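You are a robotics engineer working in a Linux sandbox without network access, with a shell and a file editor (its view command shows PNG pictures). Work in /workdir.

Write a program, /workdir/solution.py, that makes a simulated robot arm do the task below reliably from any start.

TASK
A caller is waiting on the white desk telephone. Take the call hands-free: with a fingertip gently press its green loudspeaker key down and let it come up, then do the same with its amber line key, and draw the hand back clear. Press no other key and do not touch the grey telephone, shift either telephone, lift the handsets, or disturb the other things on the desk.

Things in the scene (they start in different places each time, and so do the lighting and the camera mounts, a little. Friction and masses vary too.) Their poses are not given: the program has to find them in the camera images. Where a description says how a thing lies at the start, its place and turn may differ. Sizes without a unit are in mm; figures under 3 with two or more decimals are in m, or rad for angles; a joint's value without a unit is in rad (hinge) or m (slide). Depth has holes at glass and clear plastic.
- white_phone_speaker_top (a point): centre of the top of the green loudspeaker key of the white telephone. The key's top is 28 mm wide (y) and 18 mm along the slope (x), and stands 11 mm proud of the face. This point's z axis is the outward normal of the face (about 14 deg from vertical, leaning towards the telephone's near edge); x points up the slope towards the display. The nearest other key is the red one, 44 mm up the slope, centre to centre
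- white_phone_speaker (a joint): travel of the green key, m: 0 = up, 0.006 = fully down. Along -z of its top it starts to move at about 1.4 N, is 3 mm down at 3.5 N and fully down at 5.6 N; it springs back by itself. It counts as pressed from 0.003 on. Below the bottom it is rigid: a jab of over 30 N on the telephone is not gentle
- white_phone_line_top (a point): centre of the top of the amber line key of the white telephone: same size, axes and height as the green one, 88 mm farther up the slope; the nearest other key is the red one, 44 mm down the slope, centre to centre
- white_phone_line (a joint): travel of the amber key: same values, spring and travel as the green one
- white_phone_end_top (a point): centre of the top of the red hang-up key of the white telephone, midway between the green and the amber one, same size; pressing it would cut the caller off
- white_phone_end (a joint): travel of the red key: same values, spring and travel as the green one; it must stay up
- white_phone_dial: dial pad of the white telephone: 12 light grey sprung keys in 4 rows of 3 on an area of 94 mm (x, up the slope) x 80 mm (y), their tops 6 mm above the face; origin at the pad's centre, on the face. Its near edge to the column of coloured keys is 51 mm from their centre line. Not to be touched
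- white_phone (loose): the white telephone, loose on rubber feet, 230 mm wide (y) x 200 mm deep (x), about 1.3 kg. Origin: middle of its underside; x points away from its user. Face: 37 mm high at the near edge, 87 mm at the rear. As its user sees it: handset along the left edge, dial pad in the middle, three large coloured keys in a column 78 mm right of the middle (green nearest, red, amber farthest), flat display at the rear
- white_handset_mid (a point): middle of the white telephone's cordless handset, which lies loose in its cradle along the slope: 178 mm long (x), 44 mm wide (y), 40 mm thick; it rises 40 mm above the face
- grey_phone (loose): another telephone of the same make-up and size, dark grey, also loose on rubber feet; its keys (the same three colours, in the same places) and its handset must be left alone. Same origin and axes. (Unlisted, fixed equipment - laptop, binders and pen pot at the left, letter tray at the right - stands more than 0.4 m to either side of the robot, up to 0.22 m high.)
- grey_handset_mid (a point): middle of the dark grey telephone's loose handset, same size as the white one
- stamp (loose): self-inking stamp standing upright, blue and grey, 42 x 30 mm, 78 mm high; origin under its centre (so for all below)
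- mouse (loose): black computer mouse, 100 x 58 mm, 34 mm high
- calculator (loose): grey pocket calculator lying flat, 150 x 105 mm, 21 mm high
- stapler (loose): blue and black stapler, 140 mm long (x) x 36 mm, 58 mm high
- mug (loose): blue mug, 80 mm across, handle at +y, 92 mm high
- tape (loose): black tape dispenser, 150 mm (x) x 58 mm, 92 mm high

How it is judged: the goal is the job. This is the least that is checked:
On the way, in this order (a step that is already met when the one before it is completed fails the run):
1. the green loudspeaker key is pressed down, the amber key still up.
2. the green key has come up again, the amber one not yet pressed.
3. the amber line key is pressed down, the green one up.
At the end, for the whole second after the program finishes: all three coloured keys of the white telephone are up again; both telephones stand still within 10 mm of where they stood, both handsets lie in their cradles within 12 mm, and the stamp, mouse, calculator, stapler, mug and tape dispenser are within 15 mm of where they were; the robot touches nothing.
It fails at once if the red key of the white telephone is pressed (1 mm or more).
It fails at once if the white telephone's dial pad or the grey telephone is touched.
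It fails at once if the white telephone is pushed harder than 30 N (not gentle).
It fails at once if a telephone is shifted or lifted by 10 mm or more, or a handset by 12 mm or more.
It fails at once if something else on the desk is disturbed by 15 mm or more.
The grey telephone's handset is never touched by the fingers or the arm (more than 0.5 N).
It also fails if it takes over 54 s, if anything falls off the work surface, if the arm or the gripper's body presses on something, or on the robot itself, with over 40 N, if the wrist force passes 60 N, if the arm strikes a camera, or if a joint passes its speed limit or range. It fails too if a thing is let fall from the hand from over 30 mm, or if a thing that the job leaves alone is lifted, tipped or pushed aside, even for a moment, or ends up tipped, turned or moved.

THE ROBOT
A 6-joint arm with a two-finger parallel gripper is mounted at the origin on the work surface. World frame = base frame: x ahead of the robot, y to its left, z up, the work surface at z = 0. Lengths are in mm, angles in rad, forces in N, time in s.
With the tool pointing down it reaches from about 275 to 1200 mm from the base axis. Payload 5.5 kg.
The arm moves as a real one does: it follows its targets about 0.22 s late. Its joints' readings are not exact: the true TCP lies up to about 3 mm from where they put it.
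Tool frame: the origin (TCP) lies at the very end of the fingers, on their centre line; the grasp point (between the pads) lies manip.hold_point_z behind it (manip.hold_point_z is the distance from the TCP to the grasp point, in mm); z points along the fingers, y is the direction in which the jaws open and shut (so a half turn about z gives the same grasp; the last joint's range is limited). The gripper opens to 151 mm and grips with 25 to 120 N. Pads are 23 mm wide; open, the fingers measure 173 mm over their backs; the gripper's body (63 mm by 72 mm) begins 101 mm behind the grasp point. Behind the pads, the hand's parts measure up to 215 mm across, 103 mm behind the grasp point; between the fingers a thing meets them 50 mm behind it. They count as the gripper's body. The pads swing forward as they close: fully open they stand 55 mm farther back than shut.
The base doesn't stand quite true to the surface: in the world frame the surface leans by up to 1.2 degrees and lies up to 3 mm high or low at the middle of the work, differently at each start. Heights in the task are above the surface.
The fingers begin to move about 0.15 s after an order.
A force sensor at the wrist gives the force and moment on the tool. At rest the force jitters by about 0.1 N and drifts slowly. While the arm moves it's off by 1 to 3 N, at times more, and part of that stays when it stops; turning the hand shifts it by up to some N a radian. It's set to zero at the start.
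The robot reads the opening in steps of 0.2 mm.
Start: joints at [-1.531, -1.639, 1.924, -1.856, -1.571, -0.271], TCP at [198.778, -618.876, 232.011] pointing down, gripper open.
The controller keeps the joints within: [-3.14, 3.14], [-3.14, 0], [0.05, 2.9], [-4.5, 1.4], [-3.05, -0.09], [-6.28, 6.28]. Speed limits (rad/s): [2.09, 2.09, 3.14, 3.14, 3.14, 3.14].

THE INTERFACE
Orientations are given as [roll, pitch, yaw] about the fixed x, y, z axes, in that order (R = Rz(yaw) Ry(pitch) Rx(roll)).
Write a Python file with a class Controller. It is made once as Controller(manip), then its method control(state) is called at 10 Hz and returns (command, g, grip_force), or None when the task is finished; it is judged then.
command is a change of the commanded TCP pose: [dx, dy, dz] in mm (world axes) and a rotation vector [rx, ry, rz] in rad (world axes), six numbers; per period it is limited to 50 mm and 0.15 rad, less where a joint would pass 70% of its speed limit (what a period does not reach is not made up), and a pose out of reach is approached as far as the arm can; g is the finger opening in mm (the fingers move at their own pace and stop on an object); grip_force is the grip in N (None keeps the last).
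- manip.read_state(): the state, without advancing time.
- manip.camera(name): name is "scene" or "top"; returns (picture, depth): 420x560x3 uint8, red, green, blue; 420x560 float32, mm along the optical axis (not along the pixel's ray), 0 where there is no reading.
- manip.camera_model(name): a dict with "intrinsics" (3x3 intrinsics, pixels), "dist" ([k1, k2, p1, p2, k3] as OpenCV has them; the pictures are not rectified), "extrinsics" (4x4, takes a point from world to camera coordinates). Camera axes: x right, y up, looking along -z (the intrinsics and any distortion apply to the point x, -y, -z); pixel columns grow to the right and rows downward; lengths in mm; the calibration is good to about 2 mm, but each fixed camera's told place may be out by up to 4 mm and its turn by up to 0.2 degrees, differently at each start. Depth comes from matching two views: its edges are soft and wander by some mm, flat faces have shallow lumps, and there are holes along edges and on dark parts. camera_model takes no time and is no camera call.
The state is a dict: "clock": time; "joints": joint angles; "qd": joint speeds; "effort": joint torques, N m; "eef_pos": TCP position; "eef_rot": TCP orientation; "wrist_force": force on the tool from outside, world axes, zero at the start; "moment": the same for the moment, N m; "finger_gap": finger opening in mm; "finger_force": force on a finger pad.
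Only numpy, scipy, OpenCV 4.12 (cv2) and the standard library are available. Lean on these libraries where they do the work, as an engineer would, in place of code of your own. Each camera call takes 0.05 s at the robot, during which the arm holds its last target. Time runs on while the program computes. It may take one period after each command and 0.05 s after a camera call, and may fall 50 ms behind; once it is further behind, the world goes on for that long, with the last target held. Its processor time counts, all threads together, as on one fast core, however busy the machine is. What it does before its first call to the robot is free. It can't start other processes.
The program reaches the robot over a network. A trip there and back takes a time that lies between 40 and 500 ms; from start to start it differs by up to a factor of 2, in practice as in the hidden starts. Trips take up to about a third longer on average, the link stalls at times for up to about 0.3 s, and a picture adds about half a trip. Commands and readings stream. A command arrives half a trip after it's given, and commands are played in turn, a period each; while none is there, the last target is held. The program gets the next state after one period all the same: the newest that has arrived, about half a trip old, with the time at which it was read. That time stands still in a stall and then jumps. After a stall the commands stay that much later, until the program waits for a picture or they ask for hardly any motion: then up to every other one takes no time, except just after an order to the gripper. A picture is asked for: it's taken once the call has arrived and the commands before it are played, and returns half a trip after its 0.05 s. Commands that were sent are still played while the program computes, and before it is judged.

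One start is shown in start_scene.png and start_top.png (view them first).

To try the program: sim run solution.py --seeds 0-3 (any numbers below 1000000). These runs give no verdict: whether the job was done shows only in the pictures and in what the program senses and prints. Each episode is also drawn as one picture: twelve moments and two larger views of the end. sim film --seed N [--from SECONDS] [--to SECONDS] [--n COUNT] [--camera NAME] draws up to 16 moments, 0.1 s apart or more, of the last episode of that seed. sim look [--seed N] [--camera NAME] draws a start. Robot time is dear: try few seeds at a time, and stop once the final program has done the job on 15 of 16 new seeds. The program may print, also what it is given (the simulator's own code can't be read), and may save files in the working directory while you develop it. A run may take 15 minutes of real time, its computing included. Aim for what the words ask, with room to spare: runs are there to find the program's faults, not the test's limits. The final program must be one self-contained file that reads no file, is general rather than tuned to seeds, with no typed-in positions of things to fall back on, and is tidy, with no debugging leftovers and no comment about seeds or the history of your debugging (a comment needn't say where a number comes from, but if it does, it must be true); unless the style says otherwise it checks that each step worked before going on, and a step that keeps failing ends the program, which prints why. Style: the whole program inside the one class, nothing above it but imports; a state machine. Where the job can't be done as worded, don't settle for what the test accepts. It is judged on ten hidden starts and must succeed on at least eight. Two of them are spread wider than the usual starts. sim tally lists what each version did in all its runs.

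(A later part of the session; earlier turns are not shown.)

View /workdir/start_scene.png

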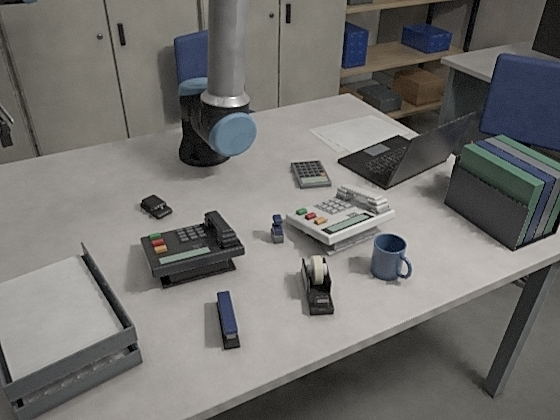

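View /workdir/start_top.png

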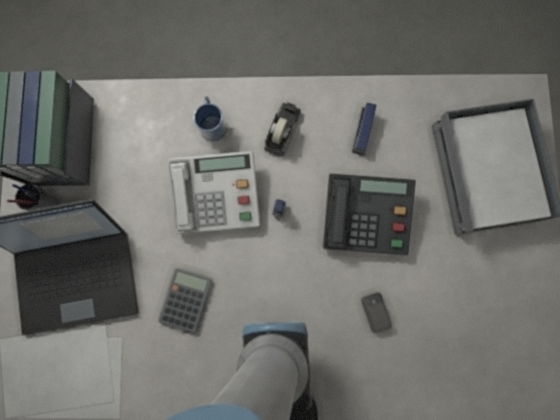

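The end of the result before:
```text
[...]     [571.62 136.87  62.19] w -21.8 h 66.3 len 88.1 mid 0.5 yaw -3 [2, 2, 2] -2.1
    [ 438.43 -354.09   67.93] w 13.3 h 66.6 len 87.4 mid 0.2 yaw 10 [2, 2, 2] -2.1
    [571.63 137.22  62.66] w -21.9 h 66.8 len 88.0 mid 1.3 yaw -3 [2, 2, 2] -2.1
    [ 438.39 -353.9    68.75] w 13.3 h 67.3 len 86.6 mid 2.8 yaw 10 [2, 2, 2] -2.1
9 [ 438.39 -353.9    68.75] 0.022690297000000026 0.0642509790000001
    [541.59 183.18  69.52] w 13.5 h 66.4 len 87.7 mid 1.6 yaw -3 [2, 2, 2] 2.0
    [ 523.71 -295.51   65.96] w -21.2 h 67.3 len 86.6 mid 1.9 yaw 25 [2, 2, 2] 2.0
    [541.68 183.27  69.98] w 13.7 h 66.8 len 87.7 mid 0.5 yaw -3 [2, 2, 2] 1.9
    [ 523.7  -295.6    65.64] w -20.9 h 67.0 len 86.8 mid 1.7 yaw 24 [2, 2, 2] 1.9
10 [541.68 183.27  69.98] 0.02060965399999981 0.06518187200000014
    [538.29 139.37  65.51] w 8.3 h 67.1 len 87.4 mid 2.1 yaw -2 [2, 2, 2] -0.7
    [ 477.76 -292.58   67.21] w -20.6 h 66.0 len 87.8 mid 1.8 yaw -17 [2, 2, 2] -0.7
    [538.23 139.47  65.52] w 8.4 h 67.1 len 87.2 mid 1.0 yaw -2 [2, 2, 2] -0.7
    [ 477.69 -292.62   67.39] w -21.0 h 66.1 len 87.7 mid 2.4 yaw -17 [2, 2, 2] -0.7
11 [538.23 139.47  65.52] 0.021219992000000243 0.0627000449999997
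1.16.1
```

```bash
cd /workdir; cat base.py > probe.py; cat >> probe.py <<'E'

    def control(s, st):
        s.st=st
        if not hasattr(s,'g'):
            s.g=s.run(); s.p=np.array(st['eef_pos']); s.R=Rotation.from_euler('xyz',st['eef_rot']); s.log=[]
        c=next(s.g,None)
        s.log.append((st,s.p.copy()))
        if c is None:
            import pickle; pickle.dump((s.log,s.c,s.ax),open('data/p%d.pkl'%s.c[0],'wb')); print(s.c); return None
        return c,0,40
    def go(s,p,R,n,smooth=True):
        d=np.r_[p-s.p,(R*s.R.inv()).as_rotvec()]; s.R=R
        u=np.linspace(0,1,n+1)
        for k in np.diff((1-np.cos(np.pi*u))/2 if smooth else u):
            s.p=s.p+d[:3]*k; yield d*k
    def run(s):
        s.c,s.ax=s.find_white_phone(*s.manip.camera('top')); n=s.ax[:,2]
        R=Rotation.from_matrix(s.ax*[1,-1,-1])
        yield from s.go(s.c+n*180,R,35)
        for k,v in ((-44,.3),(44,.5)):
            top=s.c+k*s.ax[:,0]
            yield from s.go(top+n*40,R,12)
            yield from s.go(top+n*12,R,8)
            yield from s.go(s.p,R,15)
            f0=s.st['wrist_force']
            while (s.st['wrist_force']-f0)@n<7.5 and (top-s.p)@n<20:
                yield from s.go(s.p-n*(v if (s.st['wrist_force']-f0)@n<3 else .1),R,1)
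            yield from s.go(s.p,R,12)
            yield from s.go(s.p+n*12,R,15,False)
            yield from s.go(s.p,R,12)
            yield from s.go(top+n*40,R,8)
E
sim run probe.py --seeds 0-1; ls data pics; cat > pl.py <<'E'
import pickle,glob,numpy as np
np.set_printoptions(precision=2,suppress=True,linewidth=170)
for f in glob.glob('data/p*'):
    log,c,ax=pickle.load(open(f,'rb'));print(f)
    for st,p in log[44::2]:
        print('%.2f cmd %.2f'%(st['clock'],(p-c)@ax[:,2]),(st['eef_pos']-c)@ax,st['wrist_force']@ax,st['moment']@ax,st['finger_gap'])
E
python pl.py
```

```text
seed 0: ran (37.78 s, 0.11 s of it while the program computed)
  peaks (forces smoothed over 0.04 s; joint_speed as a share of its limit): {'wrist_N': 17.29, 'joint_speed': 0.59}
  printed:
    [455.97141868 188.91013452  77.67649233]
seed 1: ran (35.93 s, 0.12 s of it while the program computed)
  peaks (forces smoothed over 0.04 s; joint_speed as a share of its limit): {'wrist_N': 14.32, 'joint_speed': 0.17}
  printed:
    [ 625.46080606 -207.90611917   64.35102574]
seed 0 drawn, picture: /workdir/pics/film_14_0.png
seed 1 drawn, picture: /workdir/pics/film_14_1.png
2 run
data:
p455.pkl
p625.pkl
s0.pkl
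s1.pkl
s10.pkl
s11.pkl
s2.pkl
s3.pkl
s4.pkl
s5.pkl
s6.pkl
s7.pkl
s8.pkl
s9.pkl

pics:
film_14_0.png
film_14_1.png
data/p625.pkl
4.65 cmd 49.38 [-22.56  -0.6  107.53] [ 0.92 -0.3   0.19] [-0.02  0.72  0.01] 0.0
4.85 cmd 40.00 [-32.9   -0.43  74.8 ] [ 0.71  0.55 -0.27] [-0.02  0.74  0.01] -0.0
5.05 cmd 35.90 [-40.28  -0.14  51.7 ] [-0.44  0.86 -0.55] [-0.03  0.76  0.01] -0.0
5.25 cmd 26.00 [-43.25   0.04  41.6 ] [ 0.21  0.95 -0.55] [-0.01  0.74 -0.  ] 0.0
5.45 cmd 16.10 [-43.82  -0.08  34.7 ] [0.33 0.52 0.08] [-0.02  0.73  0.01] 0.0
5.65 cmd 12.00 [-43.95  -0.05  25.26] [ 0.49  0.57 -0.44] [-0.01  0.73  0.02] 0.0
5.85 cmd 12.00 [-44.03   0.02  16.72] [ 0.24  0.67 -0.25] [-0.01  0.72  0.  ] -0.0
6.05 cmd 12.00 [-44.03   0.05  12.97] [0.38 0.5  0.09] [-0.01  0.73  0.01] 0.0
6.25 cmd 12.00 [-44.01   0.01  12.17] [0.3  0.82 0.12] [-0.01  0.74 -0.  ] 0.0
6.45 cmd 12.00 [-44.     0.    12.03] [0.17 0.71 0.02] [-0.01  0.73  0.03] 0.0
6.65 cmd 12.00 [-44.    -0.01  12.02] [0.2  0.8  0.06] [-0.02  0.73  0.01] -0.0
6.85 cmd 12.00 [-44.  -0.  12.] [0.25 0.74 0.04] [-0.03  0.73  0.02] 0.0
7.05 cmd 12.00 [-44.01   0.    12.  ] [ 0.2   0.67 -0.01] [-0.02  0.73  0.01] 0.0
7.25 cmd 11.70 [-44.    -0.    12.01] [0.17 0.78 0.09] [-0.02  0.73  0.03] 0.0
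7.45 cmd 11.10 [-44.    -0.01  11.99] [0.28 0.73 0.11] [-0.03  0.72  0.01] 0.0
7.65 cmd 10.50 [-44.     0.    11.61] [0.23 0.64 0.11] [-0.02  0.73  0.02] 0.0
7.85 cmd 9.90 [-44.     0.01  11.06] [0.3  0.83 0.17] [-0.    0.73  0.02] -0.0
8.05 cmd 9.30 [-44.    -0.    10.47] [0.36 0.77 0.13] [-0.    0.72  0.01] 0.0
8.25 cmd 8.70 [-44.01  -0.     9.87] [0.29 0.68 0.11] [-0.02  0.73  0.01] 0.0
8.45 cmd 8.10 [-44.     0.02   9.26] [ 0.44  0.63 -0.03] [-0.03  0.72  0.02] 0.0
8.65 cmd 7.50 [-44.    -0.     8.68] [0.24 0.73 0.1 ] [-0.02  0.73  0.01] 0.0
8.85 cmd 6.90 [-44.01   0.     8.07] [0.33 0.63 0.13] [-0.02  0.72  0.03] 0.0
9.05 cmd 6.30 [-44.    -0.01   7.48] [ 0.38  0.61 -0.  ] [-0.02  0.72  0.  ] 0.0
9.25 cmd 5.70 [-44.     0.01   6.87] [0.51 0.63 0.12] [-0.03  0.72  0.03] -0.0
9.45 cmd 5.10 [-44.     0.     6.27] [0.28 0.7  0.16] [-0.02  0.73  0.02] 0.0
9.65 cmd 4.50 [-44.     0.01   5.67] [0.38 0.57 0.15] [-0.    0.72  0.02] 0.0
9.85 cmd 3.90 [-44.    -0.     5.08] [0.24 0.69 0.26] [-0.01  0.74  0.01] 0.0
10.05 cmd 3.30 [-44.     0.01   4.47] [0.45 0.68 0.23] [-0.02  0.73  0.01] -0.0
10.25 cmd 2.70 [-44.     0.     3.87] [0.37 0.53 0.15] [-0.02  0.73  0.02] 0.0
10.45 cmd 2.10 [-44.01  -0.01   3.28] [0.48 0.63 0.25] [-0.03  0.73  0.01] 0.0
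10.65 cmd 1.50 [-43.99   0.     2.67] [0.44 0.6  0.03] [-0.03  0.73  0.01] 0.0
10.85 cmd 0.90 [-44.     0.01   2.07] [0.44 0.78 0.15] [-0.02  0.72  0.02] -0.0
11.05 cmd 0.30 [-44.     0.01   1.48] [0.42 0.7  0.13] [-0.04  0.72  0.01] 0.0
11.25 cmd -0.30 [-44.     0.     0.88] [0.45 0.57 0.09] [-0.03  0.75  0.01] 0.0
11.45 cmd -0.90 [-44.     0.     0.28] [ 0.38  0.44 -0.01] [-0.03  0.73  0.01] 0.0
11.65 cmd -1.50 [-44.     0.    -0.32] [0.34 0.47 0.05] [-0.02  0.74  0.01] 0.0
11.85 cmd -2.10 [-44.    -0.02  -0.89] [-0.1   1.07  1.68] [0.19 0.86 0.  ] 0.0
12.05 cmd -2.70 [-43.99  -0.03  -1.47] [-0.13  1.13  1.89] [0.26 0.91 0.01] 0.0
12.25 cmd -3.30 [-43.99  -0.03  -2.07] [-0.17  1.52  2.38] [0.32 0.95 0.02] 0.0
12.45 cmd -3.90 [-43.99  -0.05  -2.65] [-0.33  1.54  2.97] [0.37 0.98 0.  ] 0.0
12.65 cmd -4.10 [-43.99  -0.06  -3.22] [-0.35  1.95  3.47] [0.44 1.02 0.02] 0.0
12.85 cmd -4.30 [-44.    -0.06  -3.71] [-0.42  2.05  3.67] [0.48 1.06 0.01] 0.0
13.05 cmd -4.50 [-43.99  -0.05  -3.99] [-0.66  2.06  3.9 ] [0.52 1.09 0.  ] 0.0
13.25 cmd -4.70 [-43.99  -0.06  -4.2 ] [-0.57  2.11  3.96] [0.54 1.11 0.  ] 0.0
13.45 cmd -4.90 [-43.98  -0.06  -4.38] [-0.68  2.    4.13] [0.56 1.12 0.01] 0.0
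13.65 cmd -5.10 [-43.99  -0.07  -4.59] [-0.55  2.16  4.16] [0.58 1.13 0.02] 0.0
13.85 cmd -5.30 [-43.99  -0.07  -4.79] [-0.66  2.32  4.14] [0.61 1.15 0.  ] 0.0
14.05 cmd -5.50 [-43.99  -0.07  -4.99] [-0.66  2.33  4.34] [0.62 1.18 0.02] 0.0
14.25 cmd -5.70 [-43.99  -0.07  -5.18] [-0.71  2.41  4.65] [0.64 1.18 0.01] 0.0
14.45 cmd -5.90 [-43.99  -0.08  -5.37] [-1.    2.57  4.63] [0.65 1.2  0.02] 0.0
14.65 cmd -6.10 [-43.98  -0.07  -5.57] [-0.9   2.43  4.8 ] [0.69 1.21 0.02] 0.0
14.85 cmd -6.30 [-43.98  -0.08  -5.76] [-0.9   2.62  4.98] [0.71 1.23 0.01] 0.0
15.05 cmd -6.50 [-43.99  -0.08  -5.96] [-1.    2.75  5.03] [0.72 1.25 0.01] 0.0
15.25 cmd -6.70 [-43.99  -0.09  -6.15] [-1.02  2.67  5.03] [ 0.74  1.25 -0.  ] 0.0
15.45 cmd -6.90 [-43.99  -0.08  -6.36] [-1.09  2.54  5.3 ] [0.76 1.27 0.01] 0.0
15.65 cmd -7.10 [-43.98  -0.09  -6.55] [-1.15  2.65  5.35] [0.76 1.28 0.01] 0.0
15.85 cmd -7.30 [-43.99  -0.09  -6.75] [-1.19  2.87  5.97] [0.82 1.32 0.02] 0.0
16.05 cmd -7.30 [-43.97  -0.16  -6.84] [-2.25  4.47  9.79] [1.45 1.71 0.01] 0.0
16.25 cmd -7.30 [-43.95  -0.19  -6.91] [-2.9   5.47 12.27] [ 1.86  1.93 -0.01] 0.0
16.45 cmd -7.30 [-43.96  -0.2   -6.92] [-2.97  5.66 12.75] [1.95 1.99 0.01] 0.0
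16.65 cmd -7.30 [-43.97  -0.2   -6.93] [-2.99  5.76 12.88] [ 1.99  2.   -0.02] 0.0
16.85 cmd -7.30 [-43.96  -0.2   -6.92] [-3.1   5.79 12.92] [ 1.98  2.   -0.  ] 0.0
17.05 cmd -7.30 [-43.95  -0.2   -6.93] [-3.05  5.74 12.91] [ 1.98  2.01 -0.  ] 0.0
17.25 cmd -5.70 [-43.96  -0.2   -6.93] [-3.01  5.74 12.86] [ 1.99  2.   -0.  ] 0.0
17.45 cmd -4.10 [-44.04  -0.13  -6.64] [-1.53  2.46  5.53] [0.64 1.45 0.02] 0.0
17.65 cmd -2.50 [-44.05  -0.09  -5.42] [-1.71  2.23  4.51] [0.61 1.46 0.  ] 0.0
17.85 cmd -0.90 [-44.05  -0.07  -3.9 ] [-0.93  1.93  3.55] [0.47 1.35 0.01] 0.0
18.05 cmd 0.70 [-44.05  -0.04  -2.35] [-0.84  1.56  2.4 ] [0.3  1.23 0.01] 0.0
18.25 cmd 2.30 [-44.06  -0.03  -0.78] [-0.51  0.85  1.54] [0.13 1.12 0.01] 0.0
18.45 cmd 3.90 [-44.     0.01   0.78] [0.16 0.81 0.03] [-0.03  0.72  0.02] 0.0
18.65 cmd 4.70 [-44.    -0.     2.39] [ 0.37  0.62 -0.18] [-0.    0.73  0.02] 0.0
18.85 cmd 4.70 [-43.99   0.     3.92] [0.61 0.61 0.03] [-0.02  0.72  0.02] 0.0
19.05 cmd 4.70 [-43.99  -0.01   4.56] [ 0.4   0.52 -0.16] [-0.02  0.73  0.01] 0.0
19.25 cmd 4.70 [-44.     0.01   4.68] [0.34 0.29 0.07] [-0.03  0.73  0.02] 0.0
19.45 cmd 4.70 [-44.     0.01   4.69] [0.31 0.27 0.01] [-0.02  0.73 -0.  ] 0.0
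19.65 cmd 4.70 [-44.     0.02   4.7 ] [ 0.39  0.35 -0.14] [-0.02  0.71  0.  ] 0.0
19.85 cmd 6.04 [-43.98   0.     4.72] [ 0.32  0.41 -0.02] [-0.03  0.73  0.02] 0.0
20.05 cmd 15.60 [-44.01   0.02   4.81] [ 0.17  0.52 -0.19] [-0.01  0.73  0.02] -0.0
20.25 cmd 29.10 [-44.05   0.09   7.9 ] [ 0.54  0.72 -0.51] [-0.02  0.73  0.01] -0.0
20.45 cmd 38.66 [-44.04   0.03  17.27] [ 0.68  0.59 -0.99] [-0.03  0.73  0.03] -0.0
20.65 cmd 40.00 [-43.97  -0.09  29.22] [0.17 0.61 0.01] [-0.02  0.72  0.02] 0.0
20.85 cmd 40.00 [-43.81  -0.11  37.18] [-0.    0.5   0.09] [-0.03  0.74  0.02] 0.0
21.05 cmd 40.00 [-40.23  -0.07  39.48] [-0.14  0.51  0.03] [-0.02  0.82  0.01] -0.0
21.25 cmd 40.00 [-28.4   -0.07  39.92] [-0.56  0.51 -0.42] [-0.02  0.81  0.02] -0.0
21.45 cmd 40.00 [-9.43 -0.16 40.04] [0.17 0.26 0.31] [-0.01  0.74  0.01] 0.0
21.65 cmd 40.00 [12.   -0.2  40.08] [0.83 0.71 0.02] [-0.03  0.7   0.02] -0.0
21.85 cmd 38.93 [30.22 -0.16 40.08] [0.7  0.19 0.51] [-0.02  0.65  0.01] 0.0
22.05 cmd 31.36 [40.47 -0.07 39.97] [0.79 0.27 0.12] [-0.01  0.67  0.02] 0.0
22.25 cmd 20.64 [43.4  -0.07 37.48] [0.8  0.46 0.35] [-0.02  0.71  0.02] 0.0
22.45 cmd 13.07 [43.93 -0.07 30.02] [0.48 0.42 0.21] [-0.02  0.73  0.02] 0.0
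22.65 cmd 12.00 [43.97 -0.01 20.52] [0.05 0.36 0.4 ] [-0.02  0.72  0.01] -0.0
22.85 cmd 12.00 [43.94  0.07 14.21] [ 0.58  0.61 -0.21] [-0.01  0.73  0.01] -0.0
23.05 cmd 12.00 [43.98  0.03 12.41] [ 0.34  0.9  -0.01] [-0.02  0.73  0.02] 0.0
23.25 cmd 12.00 [43.99  0.01 12.08] [0.34 0.7  0.25] [-0.02  0.73  0.01] 0.0
23.45 cmd 12.00 [44.01  0.02 12.01] [0.44 0.82 0.23] [-0.03  0.74  0.01] 0.0
23.65 cmd 12.00 [43.99  0.01 12.  ] [0.3  0.76 0.2 ] [-0.01  0.73  0.02] 0.0
23.85 cmd 12.00 [43.99  0.01 12.  ] [0.42 0.67 0.22] [-0.03  0.74  0.01] -0.0
24.05 cmd 12.00 [43.99  0.01 12.  ] [0.37 0.75 0.18] [-0.03  0.74  0.01] -0.0
24.25 cmd 11.00 [44.    0.   12.01] [0.46 0.75 0.19] [-0.02  0.72  0.01] -0.0
24.45 cmd 10.00 [44.01 -0.01 11.75] [0.4  0.7  0.27] [-0.03  0.73  0.02] 0.0
24.65 cmd 9.00 [44.   -0.   10.91] [ 0.49  0.85 -0.07] [-0.02  0.73  0.01] 0.0
24.85 cmd 8.00 [44.01 -0.    9.96] [0.49 0.52 0.23] [-0.03  0.73  0.01] -0.0
25.05 cmd 7.00 [43.99  0.02  8.94] [0.32 0.6  0.09] [-0.01  0.73  0.01] 0.0
25.25 cmd 6.00 [44.    0.01  7.95] [0.5  0.65 0.15] [-0.01  0.73  0.02] 0.0
25.45 cmd 5.00 [43.99  0.    6.95] [0.35 0.54 0.09] [-0.01  0.72  0.02] -0.0
25.65 cmd 4.00 [44.    0.01  5.96] [0.37 0.65 0.01] [-0.02  0.74  0.02] 0.0
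25.85 cmd 3.00 [44.01  0.01  4.95] [0.7  0.66 0.03] [-0.03  0.73  0.01] -0.0
26.05 cmd 2.00 [44.    0.01  3.96] [0.63 0.37 0.1 ] [-0.01  0.73  0.01] 0.0
26.25 cmd 1.00 [44.    0.02  2.95] [ 0.47  0.47 -0.13] [-0.02  0.74  0.01] 0.0
26.45 cmd 0.00 [43.99  0.01  1.95] [ 0.22  0.61 -0.01] [-0.01  0.73  0.03] 0.0
26.65 cmd -1.00 [43.99  0.    0.96] [0.33 0.54 0.25] [-0.02  0.73  0.02] 0.0
26.85 cmd -2.00 [44.   -0.01 -0.04] [0.24 0.64 0.26] [-0.01  0.74  0.01] 0.0
27.05 cmd -3.00 [43.99  0.01 -1.05] [0.1  1.   1.62] [0.07 0.84 0.02] 0.0
27.25 cmd -4.00 [44.01 -0.03 -1.98] [-0.3   1.3   2.12] [0.25 0.97 0.01] 0.0
27.45 cmd -5.00 [44.02 -0.03 -2.96] [-0.45  1.63  2.44] [0.35 1.05 0.  ] 0.0
27.65 cmd -5.60 [44.01 -0.05 -3.93] [-0.77  1.72  3.29] [0.44 1.16 0.01] 0.0
27.85 cmd -5.80 [44.02 -0.06 -4.88] [-0.82  2.19  4.13] [0.52 1.22 0.01] 0.0
28.05 cmd -6.00 [44.02 -0.06 -5.39] [-0.81  2.21  4.42] [0.57 1.27 0.01] 0.0
28.25 cmd -6.20 [44.02 -0.08 -5.64] [-1.03  2.19  4.55] [0.62 1.28 0.02] 0.0
28.45 cmd -6.40 [44.02 -0.07 -5.85] [-1.04  2.19  4.72] [0.63 1.32 0.  ] 0.0
28.65 cmd -6.60 [44.03 -0.08 -6.04] [-1.22  2.22  4.9 ] [0.65 1.34 0.01] 0.0
28.85 cmd -6.80 [44.03 -0.08 -6.24] [-1.16  2.27  4.91] [0.66 1.34 0.  ] 0.0
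29.05 cmd -7.00 [44.02 -0.07 -6.44] [-1.08  2.36  4.97] [0.68 1.37 0.01] 0.0
29.25 cmd -7.20 [44.02 -0.09 -6.62] [-1.19  2.53  5.16] [0.69 1.39 0.01] 0.0
29.45 cmd -7.40 [44.02 -0.08 -6.83] [-1.22  2.52  5.33] [0.72 1.41 0.01] 0.0
29.65 cmd -7.60 [44.02 -0.08 -7.02] [-1.3   2.58  5.47] [0.73 1.41 0.  ] 0.0
29.85 cmd -7.70 [44.04 -0.12 -7.16] [-2.13  3.62  8.59] [1.16 1.79 0.01] 0.0
30.05 cmd -7.70 [44.07 -0.17 -7.23] [-3.21  4.83 11.8 ] [1.63 2.14 0.  ] 0.0
30.25 cmd -7.70 [44.07 -0.18 -7.26] [-3.52  5.37 12.81] [1.81 2.28 0.01] 0.0
30.45 cmd -7.70 [44.06 -0.19 -7.27] [-3.55  5.44 12.84] [ 1.85  2.32 -0.  ] 0.0
30.65 cmd -7.70 [44.07 -0.18 -7.27] [-3.45  5.41 13.08] [ 1.84  2.3  -0.  ] 0.0
30.85 cmd -7.70 [44.08 -0.19 -7.26] [-3.62  5.43 13.  ] [ 1.86  2.32 -0.01] 0.0
31.05 cmd -6.90 [44.07 -0.19 -7.27] [-3.64  5.47 12.9 ] [ 1.86  2.32 -0.  ] 0.0
31.25 cmd -5.30 [44.06 -0.18 -7.21] [-3.04  4.88 11.21] [1.63 2.14 0.  ] 0.0
31.45 cmd -3.70 [43.98 -0.14 -6.46] [-1.92  1.96  5.34] [ 0.51  1.56 -0.  ] 0.0
31.65 cmd -2.10 [43.95 -0.07 -5.06] [-1.7   1.94  4.2 ] [ 0.48  1.51 -0.  ] 0.0
31.85 cmd -0.50 [43.95 -0.06 -3.51] [-1.37  1.67  3.19] [0.31 1.36 0.01] 0.0
32.05 cmd 1.10 [43.95 -0.04 -1.96] [-0.95  1.12  1.88] [0.17 1.22 0.01] 0.0
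32.25 cmd 2.70 [43.99 -0.01 -0.4 ] [0.08 0.56 0.02] [-0.03  0.73  0.02] 0.0
32.45 cmd 4.30 [44.01  0.01  1.19] [0.3  0.87 0.01] [-0.01  0.73  0.02] 0.0
32.65 cmd 4.30 [43.99  0.    2.78] [ 0.27  0.51 -0.12] [-0.01  0.74  0.01] -0.0
32.85 cmd 4.30 [44.02 -0.    3.95] [0.3  0.6  0.11] [-0.02  0.74  0.  ] 0.0
33.05 cmd 4.30 [44.    0.01  4.25] [0.33 0.58 0.12] [-0.02  0.74  0.01] 0.0
33.25 cmd 4.30 [43.99  0.    4.29] [0.24 0.61 0.09] [-0.02  0.72  0.01] 0.0
33.45 cmd 4.30 [44.    0.01  4.3 ] [0.35 0.57 0.04] [-0.    0.74  0.02] 0.0
33.65 cmd 4.30 [44.    0.01  4.3 ] [0.22 0.68 0.08] [-0.02  0.74  0.03] 0.0
33.85 cmd 9.53 [43.99  0.01  4.3 ] [ 0.34  0.5  -0.  ] [-0.02  0.72  0.02] 0.0
34.05 cmd 22.15 [43.94  0.08  5.22] [ 0.16  0.5  -0.25] [-0.01  0.74  0.02] -0.0
34.25 cmd 34.77 [43.94  0.07 11.57] [0.11 0.49 0.15] [-0.02  0.73  0.  ] 0.0
34.45 cmd 40.00 [44.   -0.02 23.15] [ 0.62  0.61 -0.16] [-0.01  0.73  0.02] -0.0
data/p455.pkl
4.62 cmd 49.38 [-22.62   0.41 106.01] [ 0.33 -0.43 -0.26] [-0.06  0.8   0.01] 0.0
4.83 cmd 40.00 [-32.97   0.33  73.52] [-0.56 -0.2  -0.99] [-0.05  0.82  0.02] 0.0
5.03 cmd 35.90 [-40.35   0.12  50.97] [-0.39 -0.25 -0.83] [-0.04  0.82  0.01] 0.0
5.22 cmd 26.00 [-43.28  -0.01  41.34] [-0.09 -0.45 -0.09] [-0.07  0.81  0.02] -0.0
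5.42 cmd 16.10 [-43.79   0.06  34.33] [-0.7  -0.34  0.07] [-0.05  0.8   0.01] 0.0
5.62 cmd 12.00 [-43.91   0.04  24.84] [-0.75 -0.23  0.06] [-0.06  0.79  0.01] 0.0
5.83 cmd 12.00 [-44.02  -0.01  16.46] [-0.33 -0.44 -0.2 ] [-0.06  0.81  0.02] -0.0
6.03 cmd 12.00 [-44.04  -0.05  12.89] [-0.48 -0.12  0.04] [-0.05  0.8   0.01] 0.0
6.22 cmd 12.00 [-43.99  -0.01  12.17] [-0.54 -0.34 -0.13] [-0.04  0.79  0.02] -0.0
6.42 cmd 12.00 [-43.99  -0.01  12.03] [-0.54 -0.23 -0.15] [-0.06  0.79  0.01] 0.0
6.62 cmd 12.00 [-44.     0.    12.01] [-0.54 -0.23  0.01] [-0.07  0.81  0.  ] 0.0
6.83 cmd 12.00 [-43.99  -0.01  12.  ] [-0.43 -0.11 -0.02] [-0.05  0.79  0.01] 0.0
7.03 cmd 12.00 [-43.99  -0.01  12.01] [-0.48 -0.12 -0.09] [-0.05  0.81  0.01] 0.0
7.22 cmd 11.70 [-44.    -0.01  12.  ] [-0.52 -0.17  0.01] [-0.04  0.8   0.01] -0.0
7.42 cmd 11.10 [-43.99  -0.01  11.97] [-0.58 -0.18 -0.1 ] [-0.05  0.8   0.02] 0.0
7.62 cmd 10.50 [-43.98  -0.    11.6 ] [-0.55 -0.11 -0.22] [-0.06  0.8   0.02] 0.0
7.83 cmd 9.90 [-43.98  -0.    11.05] [-0.44 -0.04 -0.16] [-0.05  0.79  0.02] 0.0
8.03 cmd 9.30 [-43.98  -0.01  10.45] [-0.41 -0.2  -0.06] [-0.05  0.79  0.02] 0.0
8.22 cmd 8.70 [-43.99  -0.01   9.85] [-0.44 -0.22  0.19] [-0.05  0.79  0.02] 0.0
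8.43 cmd 8.10 [-44.    -0.     9.25] [-0.42 -0.35  0.12] [-0.05  0.79  0.02] 0.0
8.62 cmd 7.50 [-43.99  -0.01   8.65] [-0.38 -0.45 -0.04] [-0.05  0.8   0.01] 0.0
8.82 cmd 6.90 [-43.98  -0.     8.06] [-0.55 -0.25 -0.11] [-0.04  0.79  0.01] 0.0
9.03 cmd 6.30 [-43.99  -0.     7.46] [-0.46 -0.41  0.16] [-0.07  0.81  0.02] 0.0
9.22 cmd 5.70 [-43.99   0.     6.85] [-0.56 -0.48  0.02] [-0.05  0.8   0.  ] 0.0
9.43 cmd 5.10 [-43.99   0.01   6.26] [-0.47 -0.28  0.22] [-0.05  0.8   0.02] 0.0
9.62 cmd 4.50 [-43.98  -0.     5.65] [-0.29 -0.24  0.15] [-0.05  0.79  0.02] 0.0
9.82 cmd 3.90 [-43.99  -0.     5.06] [-0.31 -0.39 -0.04] [-0.06  0.81  0.01] 0.0
10.03 cmd 3.30 [-43.98  -0.01   4.45] [-0.61 -0.34 -0.11] [-0.06  0.79  0.01] 0.0
10.22 cmd 2.70 [-43.99  -0.01   3.85] [-0.61 -0.28  0.21] [-0.06  0.79  0.02] 0.0
10.43 cmd 2.10 [-43.99  -0.     3.25] [-0.32 -0.28  0.11] [-0.05  0.8   0.  ] 0.0
10.62 cmd 1.50 [-44.    -0.     2.65] [-0.39 -0.31  0.16] [-0.06  0.81  0.02] 0.0
10.82 cmd 0.90 [-43.98  -0.     2.06] [-0.43 -0.45  0.14] [-0.06  0.8   0.  ] 0.0
11.03 cmd 0.30 [-44.    -0.01   1.45] [-0.46 -0.29  0.13] [-0.06  0.79  0.  ] 0.0
11.22 cmd -0.30 [-44.    -0.01   0.84] [-0.51 -0.28 -0.02] [-0.05  0.79  0.01] 0.0
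11.43 cmd -0.90 [-43.98   0.     0.26] [-0.53 -0.43 -0.19] [-0.06  0.79  0.01] 0.0
11.62 cmd -1.50 [-43.99  -0.01  -0.35] [-0.59 -0.34  0.18] [-0.05  0.8   0.02] 0.0
11.82 cmd -2.10 [-43.99   0.    -0.94] [-0.46 -0.29  0.14] [-0.05  0.79  0.01] 0.0
12.03 cmd -2.70 [-43.99   0.    -1.55] [-0.41 -0.39 -0.15] [-0.06  0.8   0.02] 0.0
12.22 cmd -3.30 [-43.98  -0.01  -2.15] [-0.56 -0.18  0.05] [-0.05  0.79  0.02] 0.0
12.43 cmd -3.90 [-43.98  -0.    -2.74] [-0.65 -0.11 -0.04] [-0.05  0.79  0.  ] -0.0
12.62 cmd -4.50 [-43.99   0.    -3.34] [-0.46 -0.19  0.05] [-0.05  0.8   0.02] 0.0
12.82 cmd -5.10 [-43.99  -0.01  -3.95] [-0.43 -0.08  0.01] [-0.05  0.8   0.02] 0.0
13.03 cmd -5.70 [-43.99  -0.    -4.55] [-0.27 -0.39  0.04] [-0.04  0.8   0.01] 0.0
13.22 cmd -6.30 [-44.    -0.01  -5.15] [-0.43 -0.42  0.12] [-0.06  0.8   0.01] 0.0
13.43 cmd -6.90 [-43.99  -0.01  -5.75] [-0.75 -0.41  1.19] [-0.13  0.88  0.02] 0.0
13.62 cmd -7.50 [-43.98   0.01  -6.32] [-1.24 -0.88  1.71] [-0.25  1.06  0.02] 0.0
13.82 cmd -8.10 [-43.97   0.01  -6.91] [-1.28 -0.94  2.17] [-0.29  1.12  0.01] 0.0
14.03 cmd -8.70 [-43.97   0.01  -7.5 ] [-1.54 -1.03  2.6 ] [-0.33  1.17  0.02] 0.0
14.22 cmd -9.10 [-43.98   0.01  -8.11] [-1.68 -0.93  3.06] [-0.39  1.24  0.02] 0.0
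14.43 cmd -9.30 [-43.97   0.02  -8.67] [-1.76 -1.26  3.36] [-0.43  1.29  0.02] 0.0
14.62 cmd -9.50 [-43.97   0.    -9.02] [-1.79 -1.45  3.57] [-0.46  1.34  0.02] 0.0
14.82 cmd -9.70 [-43.97   0.01  -9.25] [-1.91 -1.34  3.8 ] [-0.49  1.35  0.01] 0.0
15.03 cmd -9.90 [-43.98   0.01  -9.46] [-1.95 -1.49  3.89] [-0.5   1.38  0.01] 0.0
15.22 cmd -10.10 [-43.97   0.02  -9.65] [-2.   -1.46  4.22] [-0.52  1.4   0.01] 0.0
15.43 cmd -10.30 [-43.97   0.01  -9.85] [-1.9  -1.51  4.22] [-0.55  1.43  0.02] 0.0
15.62 cmd -10.50 [-43.98   0.01 -10.05] [-1.98 -1.48  4.3 ] [-0.55  1.44  0.03] 0.0
15.82 cmd -10.70 [-43.96   0.02 -10.24] [-2.12 -1.57  4.32] [-0.58  1.47  0.02] 0.0
16.02 cmd -10.90 [-43.96   0.02 -10.43] [-2.06 -1.62  4.57] [-0.59  1.49  0.01] 0.0
16.23 cmd -11.10 [-43.96   0.02 -10.63] [-2.19 -1.57  4.65] [-0.59  1.51  0.02] 0.0
16.43 cmd -11.30 [-43.96   0.02 -10.84] [-2.38 -1.68  4.96] [-0.61  1.54  0.01] 0.0
16.62 cmd -11.50 [-43.95   0.03 -11.02] [-2.37 -1.64  4.98] [-0.63  1.57  0.01] 0.0
16.82 cmd -11.70 [-43.95   0.03 -11.23] [-2.38 -1.66  5.07] [-0.63  1.57  0.01] 0.0
17.02 cmd -11.90 [-43.97   0.01 -11.44] [-2.46 -1.84  5.32] [-0.67  1.6   0.03] 0.0
17.23 cmd -12.10 [-43.96   0.02 -11.63] [-2.4  -1.86  5.34] [-0.68  1.62 -0.  ] 0.0
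17.43 cmd -12.30 [-43.96   0.02 -11.83] [-2.56 -1.95  5.49] [-0.68  1.66  0.01] 0.0
17.62 cmd -12.30 [-43.94   0.05 -11.96] [-4.46 -3.35 10.67] [-1.27  2.41  0.03] 0.0
17.82 cmd -12.30 [-43.91   0.07 -12.04] [-5.63 -4.28 13.9 ] [-1.63  2.92  0.02] 0.0
18.02 cmd -12.30 [-43.92   0.07 -12.06] [-5.88 -4.4  14.68] [-1.73  3.02  0.02] 0.0
18.23 cmd -12.30 [-43.91   0.08 -12.06] [-5.99 -4.6  14.77] [-1.76  3.05  0.03] 0.0
18.43 cmd -12.30 [-43.9    0.08 -12.05] [-6.03 -4.5  14.84] [-1.75  3.06  0.02] 0.0
18.62 cmd -12.30 [-43.91   0.08 -12.05] [-6.09 -4.56 14.66] [-1.74  3.07  0.03] 0.0
18.82 cmd -10.70 [-43.91   0.07 -12.06] [-5.98 -4.57 14.75] [-1.74  3.06  0.02] 0.0
19.02 cmd -9.10 [-43.99   0.06 -11.68] [-2.67 -1.8   5.23] [-0.6   1.7   0.01] 0.0
19.23 cmd -7.50 [-44.04   0.02 -10.44] [-2.75 -1.28  4.71] [-0.51  1.71  0.01] 0.0
19.43 cmd -5.90 [-44.05   0.02  -8.91] [-2.38 -1.    3.27] [-0.37  1.53  0.01] 0.0
19.62 cmd -4.30 [-44.04   0.01  -7.33] [-1.87 -0.41  2.34] [-0.24  1.37  0.01] 0.0
19.82 cmd -2.70 [-44.05   0.01  -5.75] [-1.57 -0.55  1.22] [-0.11  1.19  0.01] 0.0
20.02 cmd -1.10 [-43.98   0.01  -4.14] [-0.49 -0.24 -0.05] [-0.06  0.79  0.01] 0.0
20.23 cmd -0.30 [-43.99  -0.    -2.55] [-0.7  -0.3  -0.07] [-0.06  0.79  0.01] 0.0
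20.43 cmd -0.30 [-43.98   0.01  -1.03] [-0.39 -0.32 -0.17] [-0.06  0.78  0.02] 0.0
20.62 cmd -0.30 [-43.98   0.01  -0.43] [-0.38 -0.19 -0.21] [-0.06  0.81  0.02] 0.0
20.82 cmd -0.30 [-43.99   0.    -0.31] [-0.3  -0.3  -0.16] [-0.04  0.79  0.03] 0.0
21.02 cmd -0.30 [-43.98  -0.    -0.3 ] [-0.4  -0.15 -0.17] [-0.04  0.78  0.  ] -0.0
21.23 cmd -0.30 [-44.     0.01  -0.29] [-0.24 -0.23 -0.27] [-0.05  0.8   0.01] -0.0
21.43 cmd 1.23 [-44.    -0.01  -0.3 ] [-0.35 -0.11 -0.18] [-0.05  0.8  -0.  ] 0.0
21.62 cmd 12.14 [-44.02  -0.03  -0.14] [-0.36 -0.2  -0.35] [-0.06  0.79  0.01] 0.0
21.82 cmd 27.56 [-44.06  -0.06   3.68] [-0.03 -0.03 -0.67] [-0.07  0.79  0.02] 0.0
22.02 cmd 38.47 [-43.99   0.01  14.6 ] [-0.72 -0.17 -0.13] [-0.05  0.79  0.02] 0.0
22.23 cmd 40.00 [-43.87   0.09  28.17] [-0.36 -0.25  0.16] [-0.05  0.79  0.02] 0.0
22.43 cmd 40.00 [-43.68   0.1   36.97] [-0.55  0.    0.26] [-0.06  0.81  0.02] 0.0
22.62 cmd 40.00 [-39.89   0.05  39.41] [-1.19 -0.73  0.07] [-0.05  0.86  0.01] 0.0
22.82 cmd 40.00 [-27.72   0.08  39.92] [-1.    0.35 -0.24] [-0.05  0.85  0.03] -0.0
23.02 cmd 40.00 [-8.52  0.16 40.05] [-1.55 -0.36 -0.09] [-0.06  0.83  0.01] 0.0
23.23 cmd 40.00 [12.92  0.19 40.09] [-1.09 -0.23  0.26] [-0.06  0.78  0.02] -0.0
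23.43 cmd 38.93 [30.88  0.13 40.08] [-0.24 -0.02  0.35] [-0.07  0.75  0.03] 0.0
23.62 cmd 31.36 [40.75  0.05 39.93] [ 0.   -0.17  0.02] [-0.07  0.74  0.01] 0.0
23.82 cmd 20.64 [43.48  0.05 37.25] [0.02 0.03 0.33] [-0.05  0.78  0.02] 0.0
24.02 cmd 13.07 [43.99  0.05 29.62] [-0.88  0.04 -0.06] [-0.05  0.78  0.  ] -0.0
24.23 cmd 12.00 [44.   -0.   20.15] [ 0.05 -0.21  0.01] [-0.05  0.79  0.03] 0.0
24.43 cmd 12.00 [43.98 -0.02 14.15] [-0.35 -0.4   0.17] [-0.05  0.82  0.01] 0.0
24.62 cmd 12.00 [43.99 -0.03 12.39] [-0.42 -0.07  0.15] [-0.04  0.79  0.02] 0.0
24.82 cmd 12.00 [44.   -0.01 12.07] [-0.71 -0.12  0.08] [-0.04  0.79  0.01] 0.0
25.02 cmd 12.00 [44.01 -0.01 12.01] [-0.65 -0.16  0.11] [-0.06  0.81  0.01] 0.0
25.23 cmd 12.00 [44.   -0.   12.01] [-0.68 -0.18  0.14] [-0.05  0.81  0.02] 0.0
25.43 cmd 12.00 [44.  0. 12.] [-0.74 -0.21  0.04] [-0.06  0.79  0.02] -0.0
25.62 cmd 12.00 [44.01 -0.   12.01] [-0.63 -0.27  0.13] [-0.05  0.8   0.01] 0.0
25.82 cmd 11.00 [44.01 -0.   12.01] [-0.75 -0.21  0.1 ] [-0.04  0.81  0.02] 0.0
26.02 cmd 10.00 [44.01 -0.   11.71] [-0.71 -0.23  0.32] [-0.04  0.8   0.01] 0.0
26.23 cmd 9.00 [44.    0.   10.88] [-0.57 -0.34  0.18] [-0.04  0.8   0.02] 0.0
26.43 cmd 8.00 [44.   -0.01  9.91] [-0.47 -0.49 -0.03] [-0.05  0.8   0.02] 0.0
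26.62 cmd 7.00 [44.01 -0.    8.92] [-0.57 -0.44  0.12] [-0.06  0.79  0.01] 0.0
26.82 cmd 6.00 [44.02  0.    7.92] [-0.57 -0.56  0.03] [-0.06  0.78  0.02] 0.0
26.92 cmd 5.00 [44.01 -0.01  7.46] [-0.53 -0.3  -0.05] [-0.06  0.79  0.02] 0.0
27.23 cmd 4.00 [43.99 -0.01  6.21] [-0.55 -0.17  0.02] [-0.05  0.78  0.01] 0.0
27.43 cmd 3.00 [44.01 -0.    5.65] [-0.44 -0.13  0.06] [-0.04  0.78  0.02] 0.0
27.62 cmd 2.00 [44.   -0.01  4.76] [-0.47 -0.22  0.22] [-0.05  0.81  0.01] -0.0
27.82 cmd 1.00 [44.   -0.01  3.78] [-0.59 -0.31  0.12] [-0.06  0.8   0.01] 0.0
28.02 cmd 0.00 [44.   -0.    2.79] [-0.51 -0.21  0.12] [-0.04  0.8   0.02] 0.0
28.23 cmd -1.00 [44.01 -0.01  1.79] [-0.63 -0.27  0.1 ] [-0.06  0.79  0.02] 0.0
28.43 cmd -2.00 [44.02 -0.    0.79] [-0.51 -0.32  0.23] [-0.05  0.8   0.01] -0.0
28.62 cmd -3.00 [44.01 -0.01 -0.21] [-0.43 -0.16 -0.15] [-0.06  0.79  0.  ] 0.0
28.82 cmd -4.00 [44.   -0.   -1.21] [-0.66 -0.34  0.  ] [-0.05  0.8   0.03] 0.0
29.02 cmd -5.00 [44.01  0.   -2.21] [-0.5   0.03  0.28] [-0.06  0.79  0.  ] 0.0
29.23 cmd -6.00 [44.01  0.   -3.21] [-0.5  -0.59 -0.01] [-0.06  0.79  0.01] 0.0
29.43 cmd -7.00 [44.01 -0.   -4.21] [-0.47 -0.25  0.14] [-0.05  0.79  0.02] 0.0
29.62 cmd -8.00 [44.01 -0.01 -5.21] [-0.71 -0.12 -0.2 ] [-0.05  0.79  0.02] 0.0
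29.82 cmd -9.00 [44.02  0.01 -6.19] [-1.1  -0.24  1.56] [-0.18  1.03  0.02] 0.0
30.02 cmd -10.00 [44.04  0.   -7.17] [-1.35 -0.67  2.23] [-0.24  1.12  0.02] 0.0
30.15 cmd -11.00 [44.04  0.01 -7.79] [-1.47 -0.93  2.76] [-0.3   1.2   0.01] 0.0
30.43 cmd -11.60 [44.05  0.01 -9.14] [-1.69 -1.03  3.34] [-0.39  1.35  0.01] 0.0
30.62 cmd -11.80 [ 44.05   0.01 -10.1 ] [-2.09 -1.48  4.11] [-0.47  1.45  0.01] 0.0
30.82 cmd -12.00 [ 44.05   0.01 -11.05] [-2.18 -1.38  4.93] [-0.53  1.56  0.03] 0.0
31.02 cmd -12.20 [ 44.05   0.01 -11.55] [-2.39 -1.56  5.17] [-0.57  1.61  0.01] 0.0
31.23 cmd -12.40 [ 44.04   0.02 -11.81] [-2.38 -1.53  5.51] [-0.58  1.64  0.03] 0.0
31.43 cmd -12.60 [ 44.05   0.01 -12.03] [-2.47 -1.7   5.53] [-0.61  1.67  0.01] 0.0
31.62 cmd -12.70 [ 44.06   0.03 -12.2 ] [-3.48 -2.13  8.07] [-0.82  2.03  0.01] 0.0
31.82 cmd -12.70 [ 44.1    0.05 -12.31] [-5.12 -3.09 12.52] [-1.28  2.78  0.02] 0.0
32.02 cmd -12.70 [ 44.12   0.06 -12.38] [-6.29 -3.91 15.18] [-1.55  3.19  0.02] 0.0
32.23 cmd -12.70 [ 44.12   0.07 -12.39] [-6.55 -4.05 15.74] [-1.62  3.28  0.01] 0.0
32.42 cmd -12.70 [ 44.13   0.07 -12.38] [-6.43 -4.04 15.79] [-1.62  3.3   0.02] 0.0
32.62 cmd -12.70 [ 44.12   0.07 -12.39] [-6.61 -4.08 15.76] [-1.63  3.32  0.02] 0.0
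32.83 cmd -11.90 [ 44.13   0.07 -12.39] [-6.5  -4.1  15.91] [-1.61  3.31  0.  ] 0.0
33.02 cmd -10.30 [ 44.12   0.07 -12.39] [-6.48 -4.03 15.79] [-1.63  3.31  0.01] 0.0
33.23 cmd -8.70 [ 44.     0.06 -11.98] [-2.46 -1.19  5.32] [-0.5   1.72  0.01] 0.0
33.42 cmd -7.10 [ 43.96   0.03 -10.71] [-2.65 -1.02  4.71] [-0.38  1.74  0.  ] 0.0
33.62 cmd -5.50 [43.97  0.03 -9.16] [-2.41 -0.47  3.37] [-0.28  1.56  0.  ] 0.0
33.83 cmd -3.90 [43.96  0.03 -7.59] [-1.55 -0.46  2.46] [-0.18  1.38  0.01] 0.0
34.02 cmd -2.30 [43.94  0.02 -6.02] [-1.08 -0.3   0.36] [-0.01  0.97  0.02] 0.0
34.23 cmd -0.70 [44.   -0.01 -4.42] [-0.41 -0.4  -0.14] [-0.05  0.78  0.02] 0.0
34.42 cmd -0.70 [44.01 -0.01 -2.83] [-0.37 -0.46 -0.15] [-0.05  0.79  0.01] 0.0
34.62 cmd -0.70 [44.02  0.01 -1.34] [-0.56 -0.26  0.14] [-0.03  0.79  0.  ] 0.0
34.83 cmd -0.70 [44.02  0.   -0.81] [-0.46 -0.15  0.1 ] [-0.06  0.8   0.01] 0.0
35.02 cmd -0.70 [44.01 -0.   -0.72] [-0.35 -0.11 -0.01] [-0.04  0.79  0.01] 0.0
35.23 cmd -0.70 [44.  -0.  -0.7] [-0.34 -0.17 -0.09] [-0.05  0.81 -0.  ] 0.0
35.42 cmd -0.70 [44.  -0.  -0.7] [-0.36 -0.3   0.01] [-0.05  0.79  0.01] 0.0
35.62 cmd 5.26 [44.01 -0.   -0.69] [-0.27 -0.21  0.06] [-0.05  0.78  0.01] 0.0
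35.83 cmd 19.65 [43.98 -0.02 -0.45] [-0.54 -0.15 -0.28] [-0.06  0.78 -0.  ] -0.0
36.02 cmd 34.04 [43.92 -0.06  3.97] [-0.2  -0.57  0.08] [-0.05  0.78  0.  ] -0.0
36.23 cmd 40.00 [44.02  0.01 15.49] [-0.73 -0.55 -0.56] [-0.06  0.8  -0.  ] 0.0
```

View /workdir/pics/film_14_0.png

```bash
cd /workdir; sim film --seed 1 --from 16.5 --to 30.5 --n 2 --camera scene;  sim film --seed 0 --from 18.5 --to 32.5 --n 2 --camera scene
```

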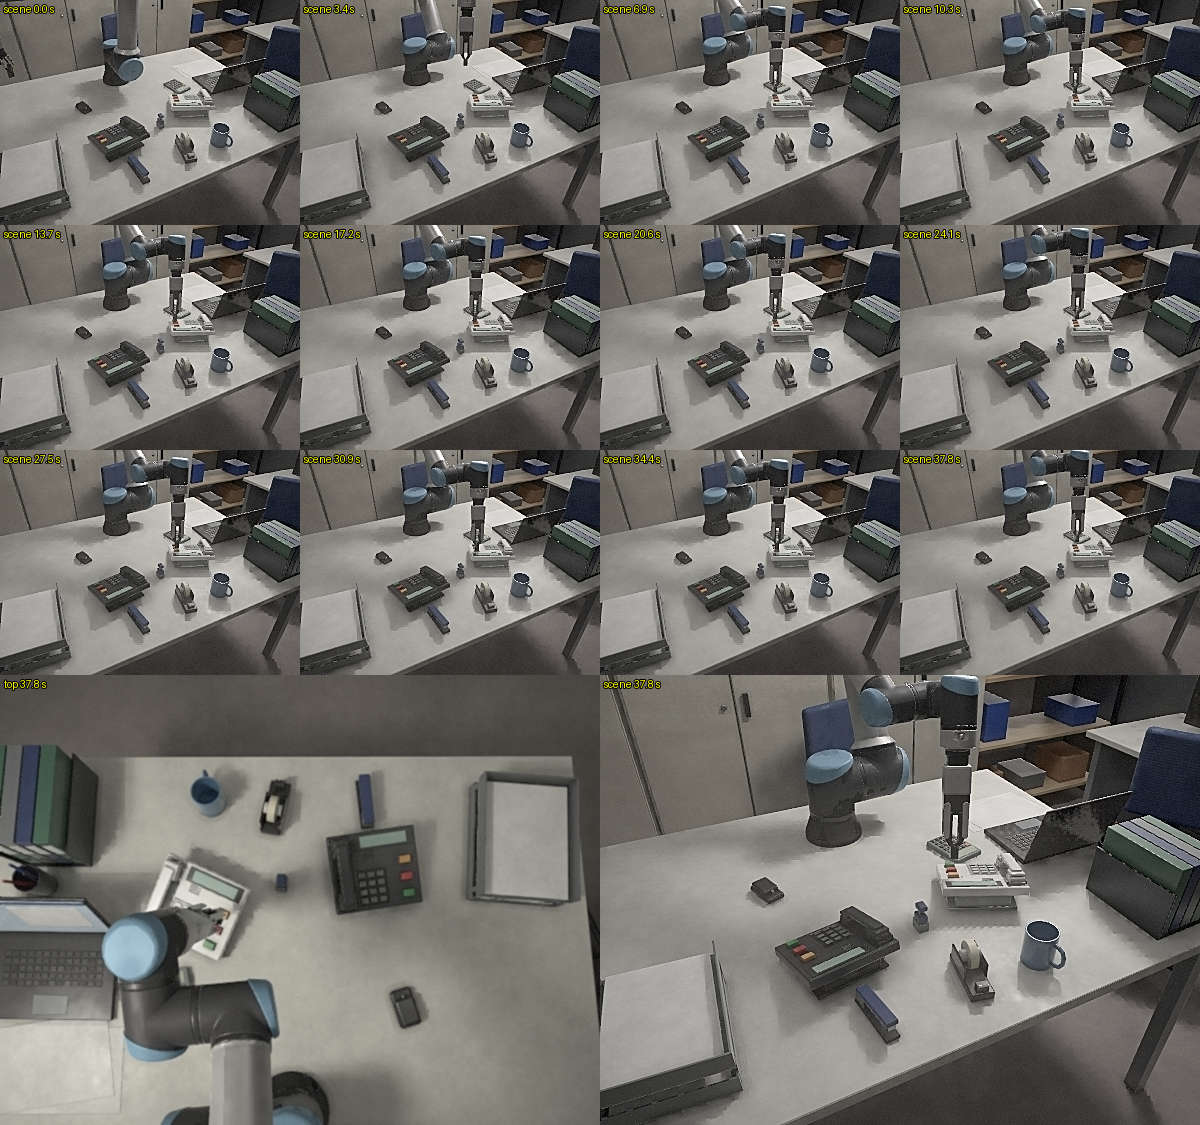

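```text
picture: /workdir/pics/part_0_1.png
picture: /workdir/pics/part_1_0.png
```

View /workdir/pics/part_0_1.png

View /workdir/pics/part_1_0.png

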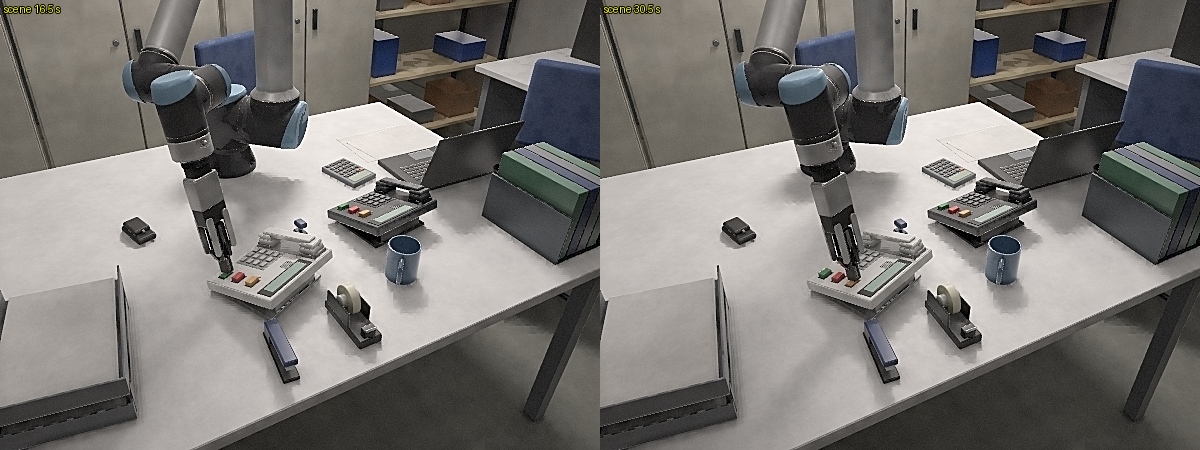

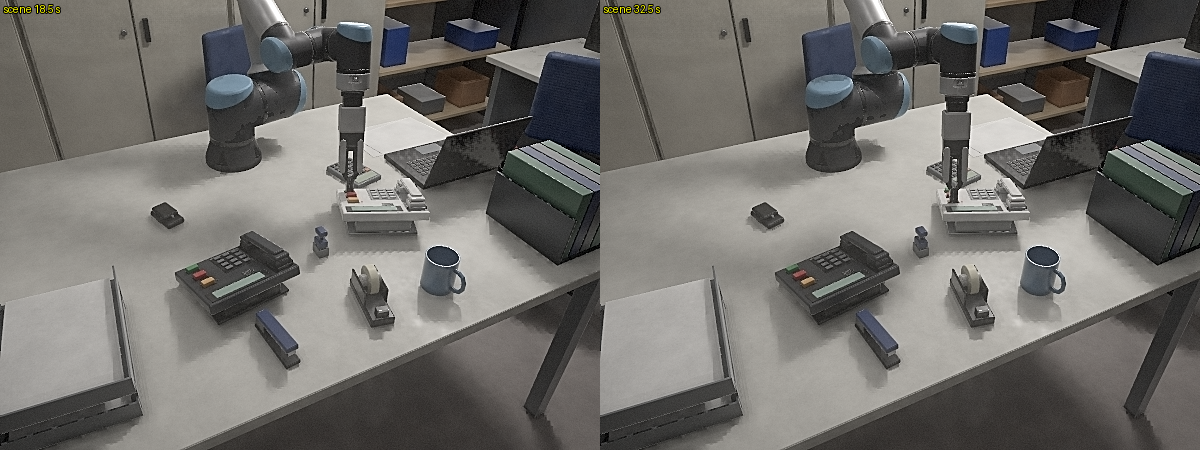

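```bash
cd /workdir; python -c "
import cv2,numpy as np
a=cv2.imread('pics/part_0_1.png');b=cv2.imread('pics/part_1_0.png')
t=[a[230:310,195:285],a[230:310,795:885],b[155:235,310:400],b[155:235,910:1000]]
cv2.imwrite('z.png',cv2.resize(np.vstack([np.hstack(t[:2]),np.hstack(t[2:])]),None,fx=7,fy=7,interpolation=cv2.INTER_CUBIC))"
```

View /workdir/z.png

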